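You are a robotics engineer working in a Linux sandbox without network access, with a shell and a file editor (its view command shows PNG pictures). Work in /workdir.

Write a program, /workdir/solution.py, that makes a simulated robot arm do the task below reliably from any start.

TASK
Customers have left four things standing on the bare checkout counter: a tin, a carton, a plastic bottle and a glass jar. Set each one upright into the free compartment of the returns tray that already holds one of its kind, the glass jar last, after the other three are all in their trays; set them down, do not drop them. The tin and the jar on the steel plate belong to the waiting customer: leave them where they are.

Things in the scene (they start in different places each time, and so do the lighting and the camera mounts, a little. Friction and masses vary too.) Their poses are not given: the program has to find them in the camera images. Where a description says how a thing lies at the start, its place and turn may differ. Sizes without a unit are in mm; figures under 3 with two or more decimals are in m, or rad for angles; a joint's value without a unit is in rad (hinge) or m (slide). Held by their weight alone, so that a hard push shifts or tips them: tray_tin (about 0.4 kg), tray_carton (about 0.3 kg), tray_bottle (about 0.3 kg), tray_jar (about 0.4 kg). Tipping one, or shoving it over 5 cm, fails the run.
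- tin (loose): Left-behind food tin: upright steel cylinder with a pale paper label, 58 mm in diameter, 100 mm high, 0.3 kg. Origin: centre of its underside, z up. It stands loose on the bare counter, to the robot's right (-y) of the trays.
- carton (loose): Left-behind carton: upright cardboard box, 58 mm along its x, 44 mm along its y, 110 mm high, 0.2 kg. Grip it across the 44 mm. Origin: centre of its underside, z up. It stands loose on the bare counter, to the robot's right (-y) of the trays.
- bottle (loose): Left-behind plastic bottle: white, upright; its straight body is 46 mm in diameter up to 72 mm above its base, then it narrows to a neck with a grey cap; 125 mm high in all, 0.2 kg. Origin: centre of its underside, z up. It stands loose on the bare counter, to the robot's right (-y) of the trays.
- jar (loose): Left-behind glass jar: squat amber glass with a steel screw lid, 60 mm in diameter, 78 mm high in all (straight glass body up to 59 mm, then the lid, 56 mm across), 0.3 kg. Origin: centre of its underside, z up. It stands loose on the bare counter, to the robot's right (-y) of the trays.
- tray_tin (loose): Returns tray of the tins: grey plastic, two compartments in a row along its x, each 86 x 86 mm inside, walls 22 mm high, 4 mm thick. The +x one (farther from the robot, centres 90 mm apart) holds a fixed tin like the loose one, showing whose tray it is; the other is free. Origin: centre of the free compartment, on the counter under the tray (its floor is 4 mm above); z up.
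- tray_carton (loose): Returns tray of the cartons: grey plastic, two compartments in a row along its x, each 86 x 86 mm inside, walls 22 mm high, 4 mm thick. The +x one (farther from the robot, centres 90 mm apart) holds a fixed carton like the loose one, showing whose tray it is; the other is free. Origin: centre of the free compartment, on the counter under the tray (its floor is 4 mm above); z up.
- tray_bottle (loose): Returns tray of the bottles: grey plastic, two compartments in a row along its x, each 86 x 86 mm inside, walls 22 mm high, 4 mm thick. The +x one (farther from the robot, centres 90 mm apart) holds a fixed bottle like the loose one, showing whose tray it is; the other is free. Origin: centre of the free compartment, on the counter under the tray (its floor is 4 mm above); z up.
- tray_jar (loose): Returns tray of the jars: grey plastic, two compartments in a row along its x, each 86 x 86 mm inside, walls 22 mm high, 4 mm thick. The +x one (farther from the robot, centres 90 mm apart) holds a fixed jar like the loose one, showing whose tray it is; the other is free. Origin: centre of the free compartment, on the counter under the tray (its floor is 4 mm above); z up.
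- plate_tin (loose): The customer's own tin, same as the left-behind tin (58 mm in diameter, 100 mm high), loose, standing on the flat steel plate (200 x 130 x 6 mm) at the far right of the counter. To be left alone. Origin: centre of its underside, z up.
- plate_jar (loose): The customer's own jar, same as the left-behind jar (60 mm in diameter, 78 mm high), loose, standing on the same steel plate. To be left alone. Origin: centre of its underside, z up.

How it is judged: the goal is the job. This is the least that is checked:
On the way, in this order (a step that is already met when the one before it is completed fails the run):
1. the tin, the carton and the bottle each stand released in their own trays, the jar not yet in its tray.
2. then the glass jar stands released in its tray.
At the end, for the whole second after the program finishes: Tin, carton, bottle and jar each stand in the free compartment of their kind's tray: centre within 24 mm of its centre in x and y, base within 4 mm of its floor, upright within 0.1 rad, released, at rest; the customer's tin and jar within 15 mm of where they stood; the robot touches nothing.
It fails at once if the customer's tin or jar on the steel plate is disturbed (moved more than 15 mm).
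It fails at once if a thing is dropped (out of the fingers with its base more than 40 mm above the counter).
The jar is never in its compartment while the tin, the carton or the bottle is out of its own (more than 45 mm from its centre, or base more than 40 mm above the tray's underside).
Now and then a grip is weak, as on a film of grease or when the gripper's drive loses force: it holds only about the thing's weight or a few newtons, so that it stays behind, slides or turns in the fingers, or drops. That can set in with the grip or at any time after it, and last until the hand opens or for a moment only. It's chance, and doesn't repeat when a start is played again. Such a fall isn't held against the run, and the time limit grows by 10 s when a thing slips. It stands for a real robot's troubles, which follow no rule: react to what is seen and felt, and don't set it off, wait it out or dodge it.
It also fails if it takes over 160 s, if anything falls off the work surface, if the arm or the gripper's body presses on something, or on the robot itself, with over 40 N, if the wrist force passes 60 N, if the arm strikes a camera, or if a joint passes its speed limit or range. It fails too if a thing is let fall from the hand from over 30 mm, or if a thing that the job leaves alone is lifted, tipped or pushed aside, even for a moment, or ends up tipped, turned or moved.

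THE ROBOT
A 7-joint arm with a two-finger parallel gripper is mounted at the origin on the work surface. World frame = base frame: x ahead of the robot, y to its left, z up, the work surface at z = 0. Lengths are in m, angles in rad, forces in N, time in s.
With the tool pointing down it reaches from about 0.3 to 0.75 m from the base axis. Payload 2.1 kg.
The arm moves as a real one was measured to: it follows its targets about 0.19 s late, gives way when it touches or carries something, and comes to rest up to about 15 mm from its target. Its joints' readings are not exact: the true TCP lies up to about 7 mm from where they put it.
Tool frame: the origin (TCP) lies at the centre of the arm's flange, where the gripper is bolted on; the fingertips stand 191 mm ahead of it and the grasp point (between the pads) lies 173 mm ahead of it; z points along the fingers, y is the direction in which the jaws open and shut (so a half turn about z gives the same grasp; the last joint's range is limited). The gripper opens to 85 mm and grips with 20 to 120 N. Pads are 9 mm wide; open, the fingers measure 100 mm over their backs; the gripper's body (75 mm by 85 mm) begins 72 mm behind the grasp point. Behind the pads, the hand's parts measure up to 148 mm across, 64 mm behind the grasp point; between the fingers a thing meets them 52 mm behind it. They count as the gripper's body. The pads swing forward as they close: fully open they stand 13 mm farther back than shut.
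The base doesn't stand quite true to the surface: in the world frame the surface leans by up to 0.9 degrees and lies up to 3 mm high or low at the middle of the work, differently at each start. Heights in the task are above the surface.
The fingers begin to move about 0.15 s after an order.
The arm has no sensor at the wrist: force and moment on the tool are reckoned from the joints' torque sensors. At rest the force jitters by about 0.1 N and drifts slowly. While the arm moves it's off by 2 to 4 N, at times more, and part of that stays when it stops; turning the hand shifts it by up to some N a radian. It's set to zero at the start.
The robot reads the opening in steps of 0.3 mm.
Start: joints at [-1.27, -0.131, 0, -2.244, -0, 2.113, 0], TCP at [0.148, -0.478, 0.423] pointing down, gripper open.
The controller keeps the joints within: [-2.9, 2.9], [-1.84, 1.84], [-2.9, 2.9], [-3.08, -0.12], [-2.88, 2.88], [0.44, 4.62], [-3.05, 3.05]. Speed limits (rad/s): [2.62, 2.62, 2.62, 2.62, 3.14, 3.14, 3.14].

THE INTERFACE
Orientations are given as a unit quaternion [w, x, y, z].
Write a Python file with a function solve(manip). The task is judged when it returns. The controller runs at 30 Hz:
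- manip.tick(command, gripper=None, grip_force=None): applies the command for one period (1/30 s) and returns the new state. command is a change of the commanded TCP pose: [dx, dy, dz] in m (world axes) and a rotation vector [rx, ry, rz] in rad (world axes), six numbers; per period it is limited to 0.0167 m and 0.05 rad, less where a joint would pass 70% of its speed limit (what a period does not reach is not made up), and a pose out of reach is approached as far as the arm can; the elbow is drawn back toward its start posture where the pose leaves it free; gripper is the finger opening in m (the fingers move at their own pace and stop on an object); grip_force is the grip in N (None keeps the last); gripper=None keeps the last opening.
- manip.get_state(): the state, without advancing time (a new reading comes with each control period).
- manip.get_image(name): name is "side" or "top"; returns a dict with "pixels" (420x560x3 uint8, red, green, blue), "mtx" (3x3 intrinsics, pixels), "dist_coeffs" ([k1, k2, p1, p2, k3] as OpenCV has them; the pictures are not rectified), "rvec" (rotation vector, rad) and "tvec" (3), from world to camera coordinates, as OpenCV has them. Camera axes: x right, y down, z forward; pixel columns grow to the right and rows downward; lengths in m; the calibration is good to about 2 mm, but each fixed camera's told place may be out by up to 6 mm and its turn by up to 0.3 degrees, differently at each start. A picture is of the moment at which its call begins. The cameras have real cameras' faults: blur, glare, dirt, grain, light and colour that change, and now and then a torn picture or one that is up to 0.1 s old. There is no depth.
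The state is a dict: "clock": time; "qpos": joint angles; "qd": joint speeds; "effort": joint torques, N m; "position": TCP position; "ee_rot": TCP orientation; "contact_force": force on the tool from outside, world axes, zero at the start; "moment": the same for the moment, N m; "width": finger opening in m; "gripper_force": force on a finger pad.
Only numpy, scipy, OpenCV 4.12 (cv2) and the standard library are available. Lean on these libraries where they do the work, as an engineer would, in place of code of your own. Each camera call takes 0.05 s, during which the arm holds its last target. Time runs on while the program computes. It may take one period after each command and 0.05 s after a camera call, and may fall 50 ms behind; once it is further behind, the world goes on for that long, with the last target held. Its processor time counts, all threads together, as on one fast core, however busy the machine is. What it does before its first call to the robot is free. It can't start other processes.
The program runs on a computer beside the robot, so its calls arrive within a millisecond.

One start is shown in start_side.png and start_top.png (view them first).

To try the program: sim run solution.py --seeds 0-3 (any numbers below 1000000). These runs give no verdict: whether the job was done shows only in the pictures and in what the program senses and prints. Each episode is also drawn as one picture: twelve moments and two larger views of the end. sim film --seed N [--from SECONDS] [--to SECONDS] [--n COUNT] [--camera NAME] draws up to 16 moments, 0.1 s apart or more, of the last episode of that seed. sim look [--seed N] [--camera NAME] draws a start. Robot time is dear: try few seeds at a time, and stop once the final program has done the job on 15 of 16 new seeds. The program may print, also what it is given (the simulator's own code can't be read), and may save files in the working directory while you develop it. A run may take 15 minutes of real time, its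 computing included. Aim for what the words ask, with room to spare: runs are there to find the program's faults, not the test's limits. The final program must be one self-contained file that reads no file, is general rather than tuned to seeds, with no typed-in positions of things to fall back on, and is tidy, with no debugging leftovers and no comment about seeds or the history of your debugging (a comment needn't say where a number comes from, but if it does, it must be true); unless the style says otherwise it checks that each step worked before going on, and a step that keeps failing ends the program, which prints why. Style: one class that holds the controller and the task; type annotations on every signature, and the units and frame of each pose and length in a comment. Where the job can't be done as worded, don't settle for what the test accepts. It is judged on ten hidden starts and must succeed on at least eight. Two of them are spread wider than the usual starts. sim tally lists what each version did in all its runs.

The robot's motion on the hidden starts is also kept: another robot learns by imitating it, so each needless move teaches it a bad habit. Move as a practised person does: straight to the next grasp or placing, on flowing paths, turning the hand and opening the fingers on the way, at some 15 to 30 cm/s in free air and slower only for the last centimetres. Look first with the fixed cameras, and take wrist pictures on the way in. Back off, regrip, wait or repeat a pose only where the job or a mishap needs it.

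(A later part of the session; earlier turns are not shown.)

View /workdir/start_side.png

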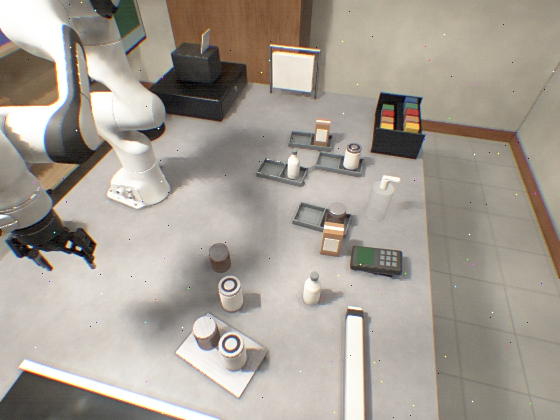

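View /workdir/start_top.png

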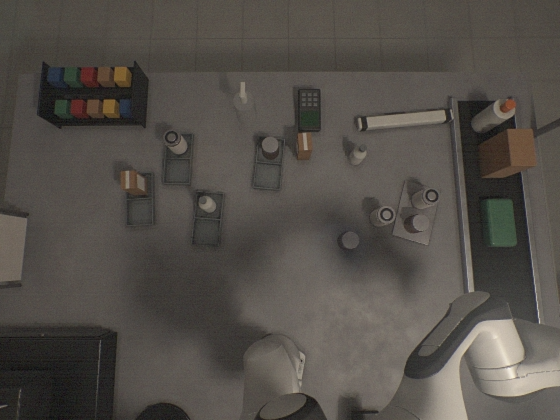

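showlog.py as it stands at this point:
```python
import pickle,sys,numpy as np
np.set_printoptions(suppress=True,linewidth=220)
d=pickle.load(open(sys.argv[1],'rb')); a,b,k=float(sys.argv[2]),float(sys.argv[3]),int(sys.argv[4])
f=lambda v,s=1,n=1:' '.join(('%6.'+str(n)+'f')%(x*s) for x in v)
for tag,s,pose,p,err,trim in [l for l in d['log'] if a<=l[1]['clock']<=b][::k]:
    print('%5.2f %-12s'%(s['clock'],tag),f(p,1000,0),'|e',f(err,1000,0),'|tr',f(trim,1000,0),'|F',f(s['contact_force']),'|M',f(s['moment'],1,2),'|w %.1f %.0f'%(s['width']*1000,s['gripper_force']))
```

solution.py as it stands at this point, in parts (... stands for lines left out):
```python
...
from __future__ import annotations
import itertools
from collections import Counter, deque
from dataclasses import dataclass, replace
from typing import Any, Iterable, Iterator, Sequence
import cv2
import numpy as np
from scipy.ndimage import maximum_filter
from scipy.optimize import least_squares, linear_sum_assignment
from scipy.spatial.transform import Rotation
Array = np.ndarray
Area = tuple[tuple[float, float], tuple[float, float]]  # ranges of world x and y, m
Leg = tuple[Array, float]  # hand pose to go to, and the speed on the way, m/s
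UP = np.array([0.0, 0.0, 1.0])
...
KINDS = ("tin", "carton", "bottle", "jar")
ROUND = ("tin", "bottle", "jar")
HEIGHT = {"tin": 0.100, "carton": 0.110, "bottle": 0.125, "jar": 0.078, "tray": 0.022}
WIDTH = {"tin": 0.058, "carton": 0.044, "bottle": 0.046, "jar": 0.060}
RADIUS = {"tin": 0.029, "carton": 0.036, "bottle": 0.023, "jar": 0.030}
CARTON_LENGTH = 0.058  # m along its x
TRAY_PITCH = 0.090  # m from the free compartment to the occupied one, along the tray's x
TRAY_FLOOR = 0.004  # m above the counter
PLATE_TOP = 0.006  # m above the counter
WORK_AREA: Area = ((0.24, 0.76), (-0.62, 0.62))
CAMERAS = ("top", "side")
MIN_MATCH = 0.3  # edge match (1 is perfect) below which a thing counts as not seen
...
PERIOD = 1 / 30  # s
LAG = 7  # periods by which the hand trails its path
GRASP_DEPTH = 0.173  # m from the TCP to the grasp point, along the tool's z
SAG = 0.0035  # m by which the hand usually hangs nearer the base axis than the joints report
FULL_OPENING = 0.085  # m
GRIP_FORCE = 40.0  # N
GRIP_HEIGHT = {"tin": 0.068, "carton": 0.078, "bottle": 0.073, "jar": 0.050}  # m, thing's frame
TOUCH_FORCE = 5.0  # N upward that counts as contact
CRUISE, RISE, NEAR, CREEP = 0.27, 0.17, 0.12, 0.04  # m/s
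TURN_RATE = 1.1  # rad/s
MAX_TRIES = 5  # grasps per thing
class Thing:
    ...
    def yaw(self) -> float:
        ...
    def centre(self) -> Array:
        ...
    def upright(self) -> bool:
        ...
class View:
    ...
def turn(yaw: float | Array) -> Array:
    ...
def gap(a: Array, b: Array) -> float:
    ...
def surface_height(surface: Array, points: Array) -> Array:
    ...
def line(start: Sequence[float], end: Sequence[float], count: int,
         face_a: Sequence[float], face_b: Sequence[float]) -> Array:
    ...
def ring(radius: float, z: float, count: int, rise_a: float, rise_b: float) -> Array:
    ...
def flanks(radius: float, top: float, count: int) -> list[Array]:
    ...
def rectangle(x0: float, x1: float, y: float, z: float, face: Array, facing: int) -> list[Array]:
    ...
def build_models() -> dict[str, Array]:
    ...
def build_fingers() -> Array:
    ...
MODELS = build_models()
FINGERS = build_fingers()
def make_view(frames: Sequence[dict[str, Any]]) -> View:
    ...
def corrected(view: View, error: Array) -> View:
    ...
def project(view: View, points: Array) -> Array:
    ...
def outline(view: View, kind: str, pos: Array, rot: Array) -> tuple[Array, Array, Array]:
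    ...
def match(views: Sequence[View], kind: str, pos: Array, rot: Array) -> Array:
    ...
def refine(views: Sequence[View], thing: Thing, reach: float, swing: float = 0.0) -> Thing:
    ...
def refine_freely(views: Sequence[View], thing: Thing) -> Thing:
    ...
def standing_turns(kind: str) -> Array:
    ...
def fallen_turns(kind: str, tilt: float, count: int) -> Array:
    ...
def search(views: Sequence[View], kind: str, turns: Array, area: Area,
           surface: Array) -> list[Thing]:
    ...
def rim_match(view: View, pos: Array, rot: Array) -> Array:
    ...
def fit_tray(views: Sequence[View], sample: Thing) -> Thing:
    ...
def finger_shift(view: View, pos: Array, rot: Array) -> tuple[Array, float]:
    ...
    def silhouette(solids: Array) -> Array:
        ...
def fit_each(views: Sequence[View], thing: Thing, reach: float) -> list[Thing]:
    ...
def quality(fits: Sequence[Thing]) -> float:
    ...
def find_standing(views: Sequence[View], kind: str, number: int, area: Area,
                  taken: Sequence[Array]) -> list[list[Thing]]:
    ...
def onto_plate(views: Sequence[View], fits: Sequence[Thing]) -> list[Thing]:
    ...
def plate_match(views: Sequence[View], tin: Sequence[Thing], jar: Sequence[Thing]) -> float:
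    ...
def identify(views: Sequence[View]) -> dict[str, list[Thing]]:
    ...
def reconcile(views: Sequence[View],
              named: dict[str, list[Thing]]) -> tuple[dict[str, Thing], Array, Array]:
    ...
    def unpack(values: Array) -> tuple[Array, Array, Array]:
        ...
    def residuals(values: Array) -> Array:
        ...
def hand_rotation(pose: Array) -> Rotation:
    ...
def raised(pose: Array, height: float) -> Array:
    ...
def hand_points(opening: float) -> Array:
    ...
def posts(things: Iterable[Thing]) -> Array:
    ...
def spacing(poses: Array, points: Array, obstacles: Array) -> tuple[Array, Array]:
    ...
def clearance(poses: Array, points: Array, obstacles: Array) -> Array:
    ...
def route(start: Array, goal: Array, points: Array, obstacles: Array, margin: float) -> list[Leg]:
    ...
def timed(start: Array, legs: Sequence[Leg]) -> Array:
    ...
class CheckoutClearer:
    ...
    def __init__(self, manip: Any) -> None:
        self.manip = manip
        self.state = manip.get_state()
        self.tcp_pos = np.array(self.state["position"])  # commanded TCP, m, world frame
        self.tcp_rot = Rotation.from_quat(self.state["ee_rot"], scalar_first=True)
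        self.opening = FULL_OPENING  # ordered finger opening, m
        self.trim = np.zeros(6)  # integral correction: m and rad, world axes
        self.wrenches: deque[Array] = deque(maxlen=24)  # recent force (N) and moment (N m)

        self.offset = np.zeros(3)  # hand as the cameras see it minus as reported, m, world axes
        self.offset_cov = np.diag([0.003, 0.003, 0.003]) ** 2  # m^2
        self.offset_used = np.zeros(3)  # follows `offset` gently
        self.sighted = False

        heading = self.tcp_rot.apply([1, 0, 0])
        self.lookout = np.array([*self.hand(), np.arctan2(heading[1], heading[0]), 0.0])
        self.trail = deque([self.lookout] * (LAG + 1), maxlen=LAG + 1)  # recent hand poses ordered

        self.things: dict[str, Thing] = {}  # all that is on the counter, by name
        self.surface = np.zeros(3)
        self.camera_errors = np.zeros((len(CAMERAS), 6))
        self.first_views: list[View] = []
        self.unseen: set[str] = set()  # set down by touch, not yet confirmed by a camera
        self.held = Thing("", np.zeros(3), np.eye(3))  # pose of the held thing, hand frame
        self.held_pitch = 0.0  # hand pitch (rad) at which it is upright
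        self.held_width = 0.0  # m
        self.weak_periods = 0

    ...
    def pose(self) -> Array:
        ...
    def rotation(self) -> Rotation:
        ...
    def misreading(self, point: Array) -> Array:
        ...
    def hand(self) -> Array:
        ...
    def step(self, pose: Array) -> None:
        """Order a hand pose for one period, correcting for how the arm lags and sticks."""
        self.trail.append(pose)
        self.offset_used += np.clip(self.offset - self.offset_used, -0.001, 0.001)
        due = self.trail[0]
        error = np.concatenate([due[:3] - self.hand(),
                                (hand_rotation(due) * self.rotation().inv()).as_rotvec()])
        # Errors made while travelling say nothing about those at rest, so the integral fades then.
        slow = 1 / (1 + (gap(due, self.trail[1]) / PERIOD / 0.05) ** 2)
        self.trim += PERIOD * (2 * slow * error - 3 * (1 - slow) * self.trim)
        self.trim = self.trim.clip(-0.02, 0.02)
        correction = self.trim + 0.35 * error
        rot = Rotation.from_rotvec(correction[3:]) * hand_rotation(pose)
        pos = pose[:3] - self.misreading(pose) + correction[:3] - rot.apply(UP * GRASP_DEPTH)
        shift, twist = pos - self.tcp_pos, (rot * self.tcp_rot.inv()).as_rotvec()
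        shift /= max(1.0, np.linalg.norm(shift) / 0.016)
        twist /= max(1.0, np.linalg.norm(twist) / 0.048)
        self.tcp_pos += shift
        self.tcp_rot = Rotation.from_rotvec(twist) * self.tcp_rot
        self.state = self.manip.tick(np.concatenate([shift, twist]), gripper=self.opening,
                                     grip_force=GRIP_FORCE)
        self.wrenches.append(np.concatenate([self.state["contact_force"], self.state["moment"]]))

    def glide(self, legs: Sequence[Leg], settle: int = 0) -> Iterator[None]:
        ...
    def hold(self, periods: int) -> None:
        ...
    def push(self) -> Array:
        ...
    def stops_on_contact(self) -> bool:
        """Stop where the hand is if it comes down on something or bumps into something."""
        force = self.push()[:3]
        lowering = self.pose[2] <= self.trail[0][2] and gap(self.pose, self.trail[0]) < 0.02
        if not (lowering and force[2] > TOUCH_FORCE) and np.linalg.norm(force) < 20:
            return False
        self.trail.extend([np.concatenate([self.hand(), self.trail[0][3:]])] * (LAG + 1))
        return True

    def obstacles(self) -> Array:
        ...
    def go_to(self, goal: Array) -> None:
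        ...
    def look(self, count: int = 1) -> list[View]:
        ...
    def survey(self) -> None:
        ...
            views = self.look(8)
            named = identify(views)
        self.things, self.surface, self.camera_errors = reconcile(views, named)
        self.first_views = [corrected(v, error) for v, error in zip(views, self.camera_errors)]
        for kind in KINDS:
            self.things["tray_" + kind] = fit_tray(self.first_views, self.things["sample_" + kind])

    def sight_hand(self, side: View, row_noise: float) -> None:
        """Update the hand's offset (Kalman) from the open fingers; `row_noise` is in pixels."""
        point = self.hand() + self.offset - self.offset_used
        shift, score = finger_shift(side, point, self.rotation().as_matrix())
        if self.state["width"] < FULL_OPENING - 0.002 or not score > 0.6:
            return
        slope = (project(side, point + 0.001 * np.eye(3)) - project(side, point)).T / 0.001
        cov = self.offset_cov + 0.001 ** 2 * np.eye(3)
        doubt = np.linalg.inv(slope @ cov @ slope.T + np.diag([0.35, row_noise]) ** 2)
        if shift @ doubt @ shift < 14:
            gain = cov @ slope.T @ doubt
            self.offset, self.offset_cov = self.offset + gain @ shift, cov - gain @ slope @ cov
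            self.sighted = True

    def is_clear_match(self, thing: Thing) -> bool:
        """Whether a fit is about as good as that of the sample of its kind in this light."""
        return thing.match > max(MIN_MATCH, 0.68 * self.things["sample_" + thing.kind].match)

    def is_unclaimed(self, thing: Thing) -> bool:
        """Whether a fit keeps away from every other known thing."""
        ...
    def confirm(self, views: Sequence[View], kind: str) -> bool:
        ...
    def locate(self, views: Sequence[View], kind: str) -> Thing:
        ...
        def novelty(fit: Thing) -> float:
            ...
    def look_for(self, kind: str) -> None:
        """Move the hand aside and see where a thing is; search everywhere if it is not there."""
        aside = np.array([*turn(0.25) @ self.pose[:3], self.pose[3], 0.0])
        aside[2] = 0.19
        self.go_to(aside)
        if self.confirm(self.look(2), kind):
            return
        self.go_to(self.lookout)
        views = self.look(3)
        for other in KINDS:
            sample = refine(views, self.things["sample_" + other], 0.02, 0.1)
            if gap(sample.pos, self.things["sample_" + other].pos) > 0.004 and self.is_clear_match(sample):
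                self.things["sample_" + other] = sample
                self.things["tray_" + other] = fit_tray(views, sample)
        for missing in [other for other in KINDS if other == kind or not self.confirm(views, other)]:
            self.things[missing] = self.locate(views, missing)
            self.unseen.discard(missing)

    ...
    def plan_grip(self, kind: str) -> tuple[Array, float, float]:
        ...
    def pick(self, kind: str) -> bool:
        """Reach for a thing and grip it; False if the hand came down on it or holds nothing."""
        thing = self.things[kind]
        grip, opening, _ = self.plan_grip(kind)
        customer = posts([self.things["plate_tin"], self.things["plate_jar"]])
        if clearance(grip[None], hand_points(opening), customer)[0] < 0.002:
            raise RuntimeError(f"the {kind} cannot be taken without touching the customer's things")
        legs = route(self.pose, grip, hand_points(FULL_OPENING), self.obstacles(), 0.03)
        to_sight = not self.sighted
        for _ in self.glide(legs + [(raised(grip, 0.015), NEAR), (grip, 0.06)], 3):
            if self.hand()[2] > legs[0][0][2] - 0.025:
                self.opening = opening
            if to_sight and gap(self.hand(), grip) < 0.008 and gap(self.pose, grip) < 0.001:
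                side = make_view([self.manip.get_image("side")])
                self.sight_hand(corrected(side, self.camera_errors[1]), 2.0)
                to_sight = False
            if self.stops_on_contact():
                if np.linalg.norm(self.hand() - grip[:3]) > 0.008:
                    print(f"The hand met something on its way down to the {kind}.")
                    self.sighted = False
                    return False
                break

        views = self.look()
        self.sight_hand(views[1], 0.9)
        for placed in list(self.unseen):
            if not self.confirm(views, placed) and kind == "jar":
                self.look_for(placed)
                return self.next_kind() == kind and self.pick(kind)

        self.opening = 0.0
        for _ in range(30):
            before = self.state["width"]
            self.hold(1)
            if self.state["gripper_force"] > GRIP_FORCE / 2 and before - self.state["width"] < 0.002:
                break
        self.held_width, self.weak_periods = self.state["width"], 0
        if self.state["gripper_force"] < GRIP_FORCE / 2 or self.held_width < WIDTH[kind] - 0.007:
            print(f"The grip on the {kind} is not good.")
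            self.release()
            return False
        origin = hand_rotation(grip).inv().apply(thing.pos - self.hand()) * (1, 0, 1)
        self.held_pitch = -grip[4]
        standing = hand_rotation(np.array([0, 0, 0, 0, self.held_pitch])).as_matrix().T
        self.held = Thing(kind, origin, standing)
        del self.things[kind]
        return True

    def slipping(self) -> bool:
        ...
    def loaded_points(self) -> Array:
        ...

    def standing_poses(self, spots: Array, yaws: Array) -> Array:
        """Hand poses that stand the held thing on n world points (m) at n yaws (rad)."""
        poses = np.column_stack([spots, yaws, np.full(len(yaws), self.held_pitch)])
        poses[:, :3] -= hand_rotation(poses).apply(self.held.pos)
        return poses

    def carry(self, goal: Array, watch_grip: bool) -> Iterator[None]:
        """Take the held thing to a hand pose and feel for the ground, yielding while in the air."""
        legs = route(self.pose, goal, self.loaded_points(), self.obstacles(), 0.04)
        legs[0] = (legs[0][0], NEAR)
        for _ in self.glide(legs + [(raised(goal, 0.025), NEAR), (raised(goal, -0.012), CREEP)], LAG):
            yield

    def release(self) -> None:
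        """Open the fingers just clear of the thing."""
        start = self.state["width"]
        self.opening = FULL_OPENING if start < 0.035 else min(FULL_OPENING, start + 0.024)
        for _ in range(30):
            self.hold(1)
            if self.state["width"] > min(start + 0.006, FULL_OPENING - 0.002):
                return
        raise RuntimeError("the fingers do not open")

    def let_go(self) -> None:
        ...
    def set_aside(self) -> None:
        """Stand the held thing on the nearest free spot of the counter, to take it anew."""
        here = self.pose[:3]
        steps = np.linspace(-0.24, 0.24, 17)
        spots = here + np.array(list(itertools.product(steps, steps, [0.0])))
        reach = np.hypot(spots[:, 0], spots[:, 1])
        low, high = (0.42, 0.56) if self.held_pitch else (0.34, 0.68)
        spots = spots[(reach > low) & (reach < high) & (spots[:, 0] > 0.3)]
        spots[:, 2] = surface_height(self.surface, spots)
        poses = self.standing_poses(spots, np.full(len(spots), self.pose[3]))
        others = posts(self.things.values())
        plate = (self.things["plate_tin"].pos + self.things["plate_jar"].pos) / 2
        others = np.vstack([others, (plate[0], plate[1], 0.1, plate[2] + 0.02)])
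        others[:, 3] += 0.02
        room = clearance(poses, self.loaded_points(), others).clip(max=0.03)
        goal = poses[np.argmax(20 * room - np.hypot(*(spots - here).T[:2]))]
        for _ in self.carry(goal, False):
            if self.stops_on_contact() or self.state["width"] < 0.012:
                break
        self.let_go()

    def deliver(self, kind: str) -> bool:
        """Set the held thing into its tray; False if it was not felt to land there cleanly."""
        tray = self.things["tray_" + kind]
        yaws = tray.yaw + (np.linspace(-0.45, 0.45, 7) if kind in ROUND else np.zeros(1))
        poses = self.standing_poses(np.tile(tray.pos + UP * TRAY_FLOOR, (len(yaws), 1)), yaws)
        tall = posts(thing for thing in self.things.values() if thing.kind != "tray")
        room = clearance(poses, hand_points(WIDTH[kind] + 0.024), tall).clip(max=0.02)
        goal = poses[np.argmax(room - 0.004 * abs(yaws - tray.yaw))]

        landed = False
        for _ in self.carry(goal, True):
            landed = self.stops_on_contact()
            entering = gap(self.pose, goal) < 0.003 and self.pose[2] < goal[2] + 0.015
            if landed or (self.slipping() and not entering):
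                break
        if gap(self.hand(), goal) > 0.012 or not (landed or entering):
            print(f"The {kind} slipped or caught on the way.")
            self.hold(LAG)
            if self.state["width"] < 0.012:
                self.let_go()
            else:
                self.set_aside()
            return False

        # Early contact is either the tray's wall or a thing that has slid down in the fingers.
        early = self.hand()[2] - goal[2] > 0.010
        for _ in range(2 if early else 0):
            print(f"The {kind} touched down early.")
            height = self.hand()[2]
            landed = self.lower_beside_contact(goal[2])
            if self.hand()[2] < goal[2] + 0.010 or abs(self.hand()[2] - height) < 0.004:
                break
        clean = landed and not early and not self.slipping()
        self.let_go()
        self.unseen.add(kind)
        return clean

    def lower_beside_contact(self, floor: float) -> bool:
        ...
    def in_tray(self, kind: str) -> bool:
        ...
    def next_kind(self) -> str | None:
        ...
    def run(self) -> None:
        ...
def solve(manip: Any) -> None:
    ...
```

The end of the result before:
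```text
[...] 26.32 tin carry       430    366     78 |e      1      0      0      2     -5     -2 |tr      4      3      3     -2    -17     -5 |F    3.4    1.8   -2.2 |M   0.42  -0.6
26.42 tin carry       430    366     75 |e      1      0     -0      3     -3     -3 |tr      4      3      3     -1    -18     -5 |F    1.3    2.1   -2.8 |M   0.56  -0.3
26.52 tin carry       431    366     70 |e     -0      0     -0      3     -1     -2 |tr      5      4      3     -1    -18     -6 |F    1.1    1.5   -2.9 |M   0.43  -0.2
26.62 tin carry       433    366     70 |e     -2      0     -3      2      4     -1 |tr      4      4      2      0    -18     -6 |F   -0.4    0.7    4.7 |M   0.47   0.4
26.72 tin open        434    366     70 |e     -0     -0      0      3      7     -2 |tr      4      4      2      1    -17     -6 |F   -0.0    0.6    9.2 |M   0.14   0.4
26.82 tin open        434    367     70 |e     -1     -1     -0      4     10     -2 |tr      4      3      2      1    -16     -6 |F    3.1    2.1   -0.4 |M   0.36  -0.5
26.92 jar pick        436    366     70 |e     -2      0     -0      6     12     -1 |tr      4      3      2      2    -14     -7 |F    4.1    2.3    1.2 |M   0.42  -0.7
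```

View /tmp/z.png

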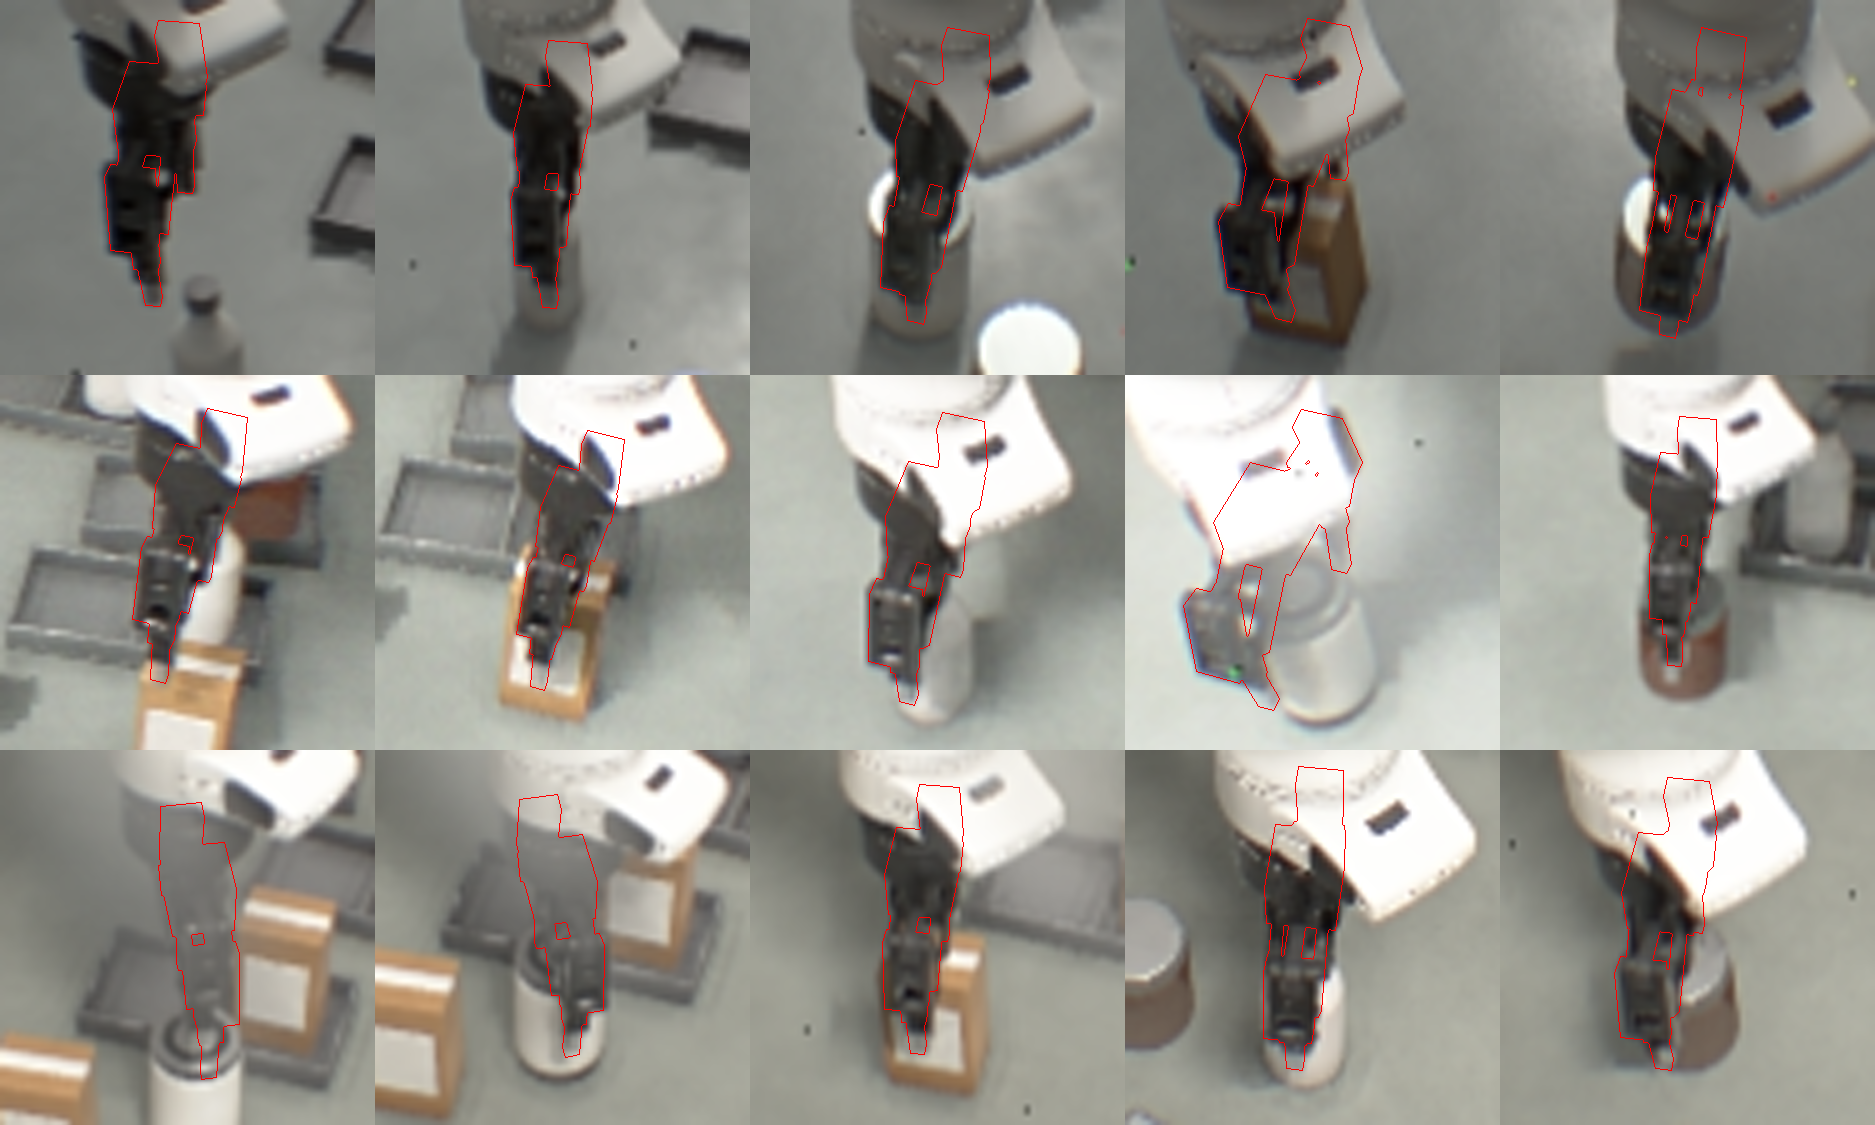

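```bash
cd /workdir; python3 - <<'E'
s=open('solution.py').read()
def rep(a,b):
    global s
    assert s.count(a)==1,(s.count(a),a); s=s.replace(a,b)
def between(a,b,new):
    global s
    i=s.index(a); j=s.index(b,i); s=s[:i]+new+s[j:]
rep("""        self.things: dict[str, Thing] = {}""","""        self.track = deque([self.hand()] * 4, maxlen=4)  # measured grasp points of the last 0.1 s

        self.things: dict[str, Thing] = {}""")
rep("""  # recent hand poses ordered

""","""  # recent hand poses ordered
""")
rep("""self.state["moment"]]))
""","""self.state["moment"]]))
        self.track.append(self.hand())
""")
rep("self.pose[2] <= self.trail[0][2] and","self.pose[2] < self.trail[0][2] - 1e-5 and")
between("    def sight_hand","    def is_clear_match",'''    def sight_hand(self, side: View) -> None:
        """Update the hand's offset (a Kalman filter) from a fresh view of the open fingers."""
        point = self.hand() + self.offset - self.offset_used
        shift, score = finger_shift(side, point, self.rotation().as_matrix())
        if self.state["width"] < FULL_OPENING - 0.002 or not score > 0.6:
            return
        slope = (project(side, point + 0.001 * np.eye(3)) - project(side, point)).T / 0.001
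        stale = slope @ (self.track[-1] - self.track[0])  # pixels, if the picture is an old one
        noise = np.diag([0.35, 1.2]) ** 2 + np.outer(stale, stale)
        cov = self.offset_cov + 0.001 ** 2 * np.eye(3)
        weight = np.linalg.inv(slope @ cov @ slope.T + noise)
        self.sighted = bool(shift @ weight @ shift < 14)
        if self.sighted:
            gain = cov @ slope.T @ weight
            self.offset, self.offset_cov = self.offset + gain @ shift, cov - gain @ slope @ cov
        else:
            self.offset_cov = cov + 0.003 ** 2 * np.eye(3)

''')
rep("""            if to_sight and gap(self.hand(), grip) < 0.008 and gap(self.pose, grip) < 0.001:""","""            if to_sight and gap(self.trail[0], grip) < 0.002 and self.pose[2] < self.trail[0][2]:""")
rep("self.camera_errors[1]), 2.0)","self.camera_errors[1]))")
between("        self.sight_hand(views[1], 0.9)","        self.opening = 0.0",'''        self.sight_hand(views[1])
        for placed in sorted(self.unseen):
            hidden_by_arm = gap(self.things[placed].pos, grip) < 0.3
            if not self.confirm(views, placed) and kind == "jar" and not hidden_by_arm:
                print(f"The {placed} does not show in its tray.")
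                return False
        return self.grip(thing, grip)

    def grip(self, thing: Thing, pose: Array) -> bool:
        """Close the fingers on a thing from a hand pose; False if they get no proper hold."""
        kind = thing.kind
''')
rep("origin = hand_rotation(grip).inv()","origin = hand_rotation(pose).inv()"); rep("-grip[4]","-pose[4]")
rep("""        if self.confirm(self.look(2), kind):
            return
""","""        views = self.look(2)
        if all([self.confirm(views, other) for other in self.unseen | {kind}]):
            return
""")
rep("""            if gap(sample.pos, self.things["sample_" + other].pos) > 0.004 and self.is_clear_match(sample):
""","""            moved = gap(sample.pos, self.things["sample_" + other].pos) > 0.004
            if moved and self.is_clear_match(sample):
""")
rep("""        for missing in [other for other in KINDS if other == kind or not self.confirm(views, other)]:
            self.things[missing] = self.locate(views, missing)
            self.unseen.discard(missing)
""","""        missing = [other for other in KINDS if other == kind or not self.confirm(views, other)]
        for other in missing:
            self.things[other] = self.locate(views, other)
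        self.unseen.clear()
""")
between("    def carry(","    def release",'''    def carry(self, start: Array, goal: Array) -> Iterator[None]:
        """Take the held thing via one hand pose to another, the last part slowly and beyond."""
        legs = [(start, NEAR)]
        if gap(start, goal) > 0.01 or start[4] != goal[4]:
            legs += route(start, goal, self.loaded_points(), self.obstacles(), 0.04)
        slow_from = raised(goal, min(0.025, legs[-1][0][2] - goal[2]))
        return self.glide(legs + [(slow_from, NEAR), (raised(goal, -0.012), CREEP)], LAG)

''')
rep("self.carry(goal, False)","self.carry(self.pose, goal)"); rep("self.carry(goal, True)","self.carry(raised(self.pose, 0.055), goal)")
rep("others).clip(max=0.03)","others).clip(max=0.03 if self.held_pitch else 0.02)")
rep("        landed = False\n","        landed = entering = False\n")
open('solution.py','w').write(s)
E
cat > inj1.py <<'E'

class Dev1(Dev):
    # tip things onto their sides first, then let the program do the job
    def survey(s):
        super().survey()
        pick={0:['tin','bottle'],1:['carton','jar']}[MODE]
        for k in pick:
            g,o,r=s.plan_grip(k); th=s.things[k]; h={'bottle':.05}.get(k,GRIP_HEIGHT[k]); sg=1 if k in('tin','jar') else -1
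            g=np.r_[th.pos+UP*h,g[3],-np.pi/4*sg]
            for _ in s.glide(route(s.pose,g,hand_points(.085),s.obstacles(),.03)+[(g,.06)],5):
                if gap(s.pose,g)<.1: s.opening=.085
            s.grip(th,g); y={'tin':.5,'bottle':-.6,'carton':1.0,'jar':-.2}[k]
            spot=np.array([.36,.16 if k in('tin','carton') else -.02,WIDTH[k]/2+(.007 if k=='carton' else 0)]); spot[2]+=surface_height(s.surface,spot)
            goal=np.r_[spot,y,np.pi/4*sg]
            for _ in s.glide([(raised(s.pose,.15),RISE),(raised(goal,.19),CRUISE),(raised(goal,.02),NEAR),(raised(goal,-.012),CREEP)],7):
                if s.stops_on_contact(): break
            s.release(); print('laid',k,s.hand().round(3),'axis',(turn(y)@[sg,0,0]).round(2))
            for _ in s.glide([(raised(s.pose,.15),RISE)]): pass
            s.things[k]=th
        s.look_for(pick[0])
Dev=Dev1
E
(cat solution.py hooks.py; echo MODE=0; cat inj1.py) > dev.py; sim run dev.py --seeds 14; (cat solution.py hooks.py; echo MODE=1; cat inj1.py) > dev.py; sim run dev.py --seeds 16
```

```text
seed 14: ran (21.16 s, 0.26 s of it while the program computed)
  peaks (forces smoothed over 0.04 s; joint_speed as a share of its limit): {'wrist_N': 21.37, 'joint_speed': 0.64}
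  printed:
    laid tin [0.361 0.155 0.028] axis [0.88 0.48 0.  ]
    The grip on the bottle is not good.
    laid bottle [ 0.574 -0.146  0.06 ] axis [-0.83  0.56  0.  ]
    STOPPED the hand ran into something
    logs2/19767320.pkl
seed 14 drawn, picture: /workdir/pics/film_45_14.png
1 run
seed 16: stopped at 5.41 s: the arm or the gripper's body pressed on something with over 40 N (gripper body on carton_c0) (5.41 s, 0.29 s of it while the program computed)
  peaks (forces smoothed over 0.04 s; joint_speed as a share of its limit): {'wrist_N': 8.72, 'joint_speed': 0.51}
  printed:
    logs2/19785806.pkl
seed 16 drawn, picture: /workdir/pics/film_46_16.png
1 run
```

```bash
cd /workdir; python3 showlog.py logs2/19785806.pkl 4.2 6 2 | cut -c1-220; python3 showlog.py logs2/19767320.pkl 11 16 4 | cut -c1-220; sim film --seed 16 --from 4.3 --to 5.4 --n 4; sim film --seed 14 --from 4 --to 21 --n 16
```

```text
 4.22                 586    -37    100 |e     59      6     15      5     34     47 |tr     20     16      2     19     20     20 |F    0.3    0.2   -1.9 |M   0.03  -1.24  -0.03 |w 85.1 0
 4.29                 587    -36    100 |e     58      6     11      3     36     48 |tr     20     17      3     20     20     20 |F   -0.3    0.8   -1.4 |M   0.07  -1.16  -0.20 |w 85.1 0
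 4.36                 588    -35    100 |e     57      5      7      1     39     48 |tr     20     17      5     20     20     20 |F    0.2    0.6   -1.2 |M   0.06  -1.22  -0.11 |w 85.1 0
 4.42                 588    -35     99 |e     57      5      4      0     42     48 |tr     20     18      5     20     20     20 |F   -0.1    0.6   -0.3 |M   0.02  -1.02  -0.15 |w 85.1 0
 4.49                 589    -34     97 |e     56      4      2     -0     44     48 |tr     20     19      5     20     20     20 |F   -0.1    0.1   -0.8 |M   0.03  -1.15  -0.05 |w 85.1 0
 4.56                 589    -34     94 |e     56      4      1     -0     44     48 |tr     20     19      5     20     20     20 |F    0.5   -0.4   -1.0 |M  -0.03  -1.19   0.11 |w 85.1 0
 4.62                 588    -33     90 |e     57      3      1      0     43     47 |tr     20     20      5     20     20     20 |F   -0.6   -0.2   -1.1 |M  -0.03  -1.06  -0.03 |w 85.1 0
 4.69                 588    -33     86 |e     57      3      1      0     40     46 |tr     20     20      5     20     20     20 |F    0.2   -0.4   -1.4 |M  -0.05  -1.17   0.10 |w 85.1 0
 4.76                 587    -32     83 |e     58      2      0      1     38     46 |tr     20     20      5     20     20     20 |F   -0.8    1.7   -1.3 |M   0.12  -1.02  -0.43 |w 85.1 0
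 4.83                 586    -32     81 |e     59      2     -0      1     37     46 |tr     20     20      5     20     20     20 |F    0.7    0.4   -1.7 |M   0.04  -1.28  -0.03 |w 85.1 0
 4.89                 586    -32     80 |e     59      2     -1      1     36     46 |tr     20     20      4     20     20     20 |F    0.1    0.4   -2.1 |M   0.07  -1.32  -0.07 |w 85.1 0
 4.96                 586    -32     80 |e     59      2     -1      1     36     46 |tr     20     20      4     20     20     20 |F   -0.0    0.3   -1.9 |M   0.08  -1.31  -0.07 |w 85.1 0
 5.03                 586    -32     80 |e     59      2     -1      1     36     47 |tr     20     20      4     20     20     20 |F    0.0    0.2   -1.8 |M   0.04  -1.28  -0.06 |w 85.1 0
 5.09                 586    -32     80 |e     59      2     -1      1     36     47 |tr     20     20      4     20     20     20 |F    0.1    0.5   -1.7 |M   0.08  -1.28  -0.10 |w 85.1 0
 5.16                 586    -32     80 |e     59      2     -1     -1     37     48 |tr     20     20      4     20     20     20 |F    1.4    2.7    5.2 |M   0.87  -0.49  -0.49 |w 79.0 0
 5.22                 587    -29     82 |e     58     -1     -3     -7     39     48 |tr     20     20      4     20     20     20 |F    0.2    4.0    4.4 |M   0.73  -0.41  -0.80 |w 69.2 0
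 5.29                 588    -28     84 |e     57     -2     -5     -9     42     47 |tr     20     20      3     19     20     20 |F    1.5    3.3    4.8 |M   0.67  -0.50  -0.48 |w 59.2 0
 5.36                 589    -27     85 |e     56     -3     -6     -9     44     46 |tr     20     19      2     17     20     20 |F    0.5    2.1    1.7 |M   0.20  -0.79  -0.27 |w 49.2 0
11.03                 364    156    116 |e     -3     -0     -9      1      7     -2 |tr     -3      1      7     13      4      3 |F   -0.2    1.2   -2.0 |M   0.19  -0.87   0.01 |w 79.5 0
11.16                 363    156    139 |e     -2      0     -9      1      7     -2 |tr     -4      1      6     13      6      3 |F   -1.5   -0.6   -0.3 |M   0.42  -0.85   0.16 |w 79.5 0
11.29                 362    155    159 |e     -1      1     -6      1      6     -2 |tr     -4      1      5     13      8      3 |F    0.4    0.3   -0.9 |M   0.31  -0.77  -0.05 |w 79.5 0
11.43                 362    156    173 |e     -1      0     -2     -1      9     -2 |tr     -5      1      5     14      9      2 |F    0.5    0.6   -0.5 |M   0.29  -0.75  -0.05 |w 79.5 0
11.56                 362    156    178 |e     -1      0     -0     -2     10     -2 |tr     -5      1      5     13     12      2 |F   -0.2   -0.5    0.6 |M   0.48  -0.74   0.04 |w 79.5 0
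11.69                 362    154    179 |e     -1      2     -0     -1      9      1 |tr     -5      1      5     13     15      1 |F    0.4    1.1   -0.8 |M   0.43  -0.74  -0.11 |w 79.5 0
11.82                 367    146    179 |e     -2      6     -1      1      9      8 |tr     -4      1      4     10     12      1 |F   -1.8    2.0   -1.0 |M   0.41  -0.79  -0.04 |w 79.5 0
11.96                 382    129    181 |e     -2      6     -3      0     14     13 |tr     -3      1      3      7      9      1 |F    0.2    1.9   -2.2 |M   0.23  -0.75  -0.19 |w 79.5 0
12.09                 406    103    181 |e     -2      7     -3     -4     18     19 |tr     -2      1      2      4      6      1 |F   -0.5    1.4   -0.6 |M   0.25  -0.83  -0.03 |w 79.5 0
12.22                 432     72    180 |e     -4     10     -2     -5     19     27 |tr     -1      0      1      3      4      0 |F    1.0    0.4   -1.4 |M   0.15  -0.83  -0.05 |w 79.5 0
12.36                 456     44    178 |e     -4     12     -1     -2     18     28 |tr     -1      0      1      2      3      0 |F   -0.1    0.3    1.1 |M   0.34  -0.85   0.05 |w 79.5 0
12.49                 479     17    178 |e     -2     12     -2      5     17     22 |tr     -0      0      1      1      2      0 |F    0.2    1.6   -1.5 |M   0.03  -0.87  -0.02 |w 79.5 0
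12.62                 502     -9    179 |e     -1     12     -3     15     15     16 |tr     -0      0      0      1      1      0 |F   -0.6    1.1    0.0 |M   0.13  -0.90   0.06 |w 79.5 0
12.76                 523    -35    181 |e      2     12     -5     18      4     16 |tr     -0      0      0      1      1      0 |F    1.0    0.5    1.1 |M   0.07  -0.93   0.06 |w 79.5 0
12.89                 530    -58    174 |e     19      8      1     11    -46     16 |tr      0      0      0      1      1      0 |F    0.5    1.1    1.5 |M  -0.07  -0.95   0.12 |w 79.5 0
13.03                 527    -73    155 |e     46     -4     19     -0   -120      3 |tr      0      0      0      0     -0      0 |F   -1.8    1.6   -1.3 |M  -0.02  -0.92   0.04 |w 80.9 0
13.16                 544    -91    137 |e     53    -13     36      5    -88    -24 |tr      1     -0      0      0     -1     -0 |F    0.7    1.6   -5.5 |M  -0.04  -1.29  -0.03 |w 85.1 0
13.29                 567   -114    156 |e     54    -16     16     16      9    -47 |tr      1     -0      0      0     -1     -0 |F    1.1   -0.2    0.7 |M  -0.02  -1.00   0.03 |w 85.1 0
13.43                 572   -133    176 |e     70    -19     -6     16     50    -54 |tr      2     -0      0      0     -0     -1 |F   -1.0   -1.7    1.5 |M  -0.25  -0.71   0.14 |w 85.1 0
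13.56                 570   -142    168 |e     81    -20     -3      9     48    -51 |tr     10     -3     -1      2      6     -7 |F   -0.3   -1.2    0.2 |M  -0.25  -0.79   0.10 |w 85.1 0
13.69                 566   -140    148 |e     86    -23      9      5     20    -46 |tr     20     -8     -1      4     16    -20 |F    1.2    0.5   -1.1 |M  -0.14  -0.81  -0.12 |w 85.1 0
13.82                 565   -138    132 |e     87    -26     17      5      7    -43 |tr     20    -15      2      5     19    -20 |F   -0.8    0.5   -2.1 |M  -0.21  -0.99   0.10 |w 85.1 0
13.96                 565   -140    128 |e     87    -24     13      6      8    -40 |tr     20    -20      6      6     20    -20 |F   -0.1    1.2   -0.4 |M  -0.07  -0.95   0.02 |w 85.1 0
14.09                 566   -145    126 |e     85    -18      6     11     19    -34 |tr     20    -20      8      8     20    -20 |F    0.5    0.1   -0.7 |M  -0.21  -0.84  -0.01 |w 85.1 0
14.22                 569   -148    121 |e     83    -15      4     14     29    -32 |tr     20    -20      9     12     20    -20 |F   -1.0    1.6   -0.4 |M  -0.29  -0.92   0.18 |w 85.1 0
14.36                 569   -149    113 |e     83    -15      4     14     28    -32 |tr     20    -20      9     16     20    -20 |F    1.2    0.2   -0.6 |M  -0.15  -0.82  -0.10 |w 85.1 0
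14.49                 568   -149    105 |e     84    -15      4     11     24    -33 |tr     20    -20     10     19     20    -20 |F   -0.2    0.8   -1.4 |M  -0.25  -0.88   0.04 |w 85.1 0
14.62                 568   -148     98 |e     84    -16      3      8     23    -34 |tr     20    -20     10     20     20    -20 |F   -0.0    0.2   -0.6 |M  -0.15  -0.88   0.02 |w 85.1 0
14.76                 568   -147     91 |e     84    -16      2      5     23    -35 |tr     20    -20     10     20     20    -20 |F    0.2    0.2   -1.1 |M  -0.21  -0.85  -0.01 |w 85.1 0
14.89                 568   -147     83 |e     84    -17      1      3     24    -36 |tr     20    -20     10     20     20    -20 |F    0.4    0.0   -0.2 |M  -0.11  -0.86  -0.02 |w 85.1 0
15.03                 567   -146     76 |e     85    -17      1      2     22    -37 |tr     20    -20     10     20     20    -20 |F   -1.7    0.0    1.2 |M  -0.10  -0.67   0.10 |w 85.1 0
15.16                 567   -146     69 |e     85    -17      0     -0     21    -38 |tr     20    -20     10     20     20    -20 |F   -0.1    0.0    1.0 |M  -0.06  -0.78  -0.02 |w 85.1 0
15.29                 567   -146     61 |e     85    -18      0     -2     22    -38 |tr     20    -20      9     20     20    -20 |F   -1.0    0.2   15.6 |M  -0.12   0.71   0.05 |w 85.1 0
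15.43                 567   -146     60 |e     85    -18     -7     -3     22    -38 |tr     20    -20      8     19     20    -20 |F   -0.3    0.5    6.9 |M  -0.10  -0.19  -0.00 |w 85.1 0
15.56                 567   -146     60 |e     85    -18    -10     -4     23    -38 |tr     20    -20      6     18     20    -20 |F   -0.1    0.2    8.1 |M  -0.08  -0.07  -0.03 |w 85.1 0
15.69                 568   -145     60 |e     84    -18    -11     -5     23    -37 |tr     20    -20      3     17     20    -20 |F   -0.7    0.1    9.2 |M  -0.06  -0.01   0.02 |w 85.1 0
15.82                 568   -145     60 |e     84    -18    -10     -4     26    -37 |tr     20    -20      0     16     20    -20 |F   -1.0    0.2   11.5 |M  -0.04   0.10   0.07 |w 79.0 0
15.96                 569   -145     59 |e     83    -19    -10     -4     28    -36 |tr     20    -20     -3     15     20    -20 |F   -1.7    0.8   11.7 |M  -0.14   0.17   0.13 |w 59.2 0
picture: /workdir/pics/part_0_16.png
picture: /workdir/pics/part_1_14.png
```

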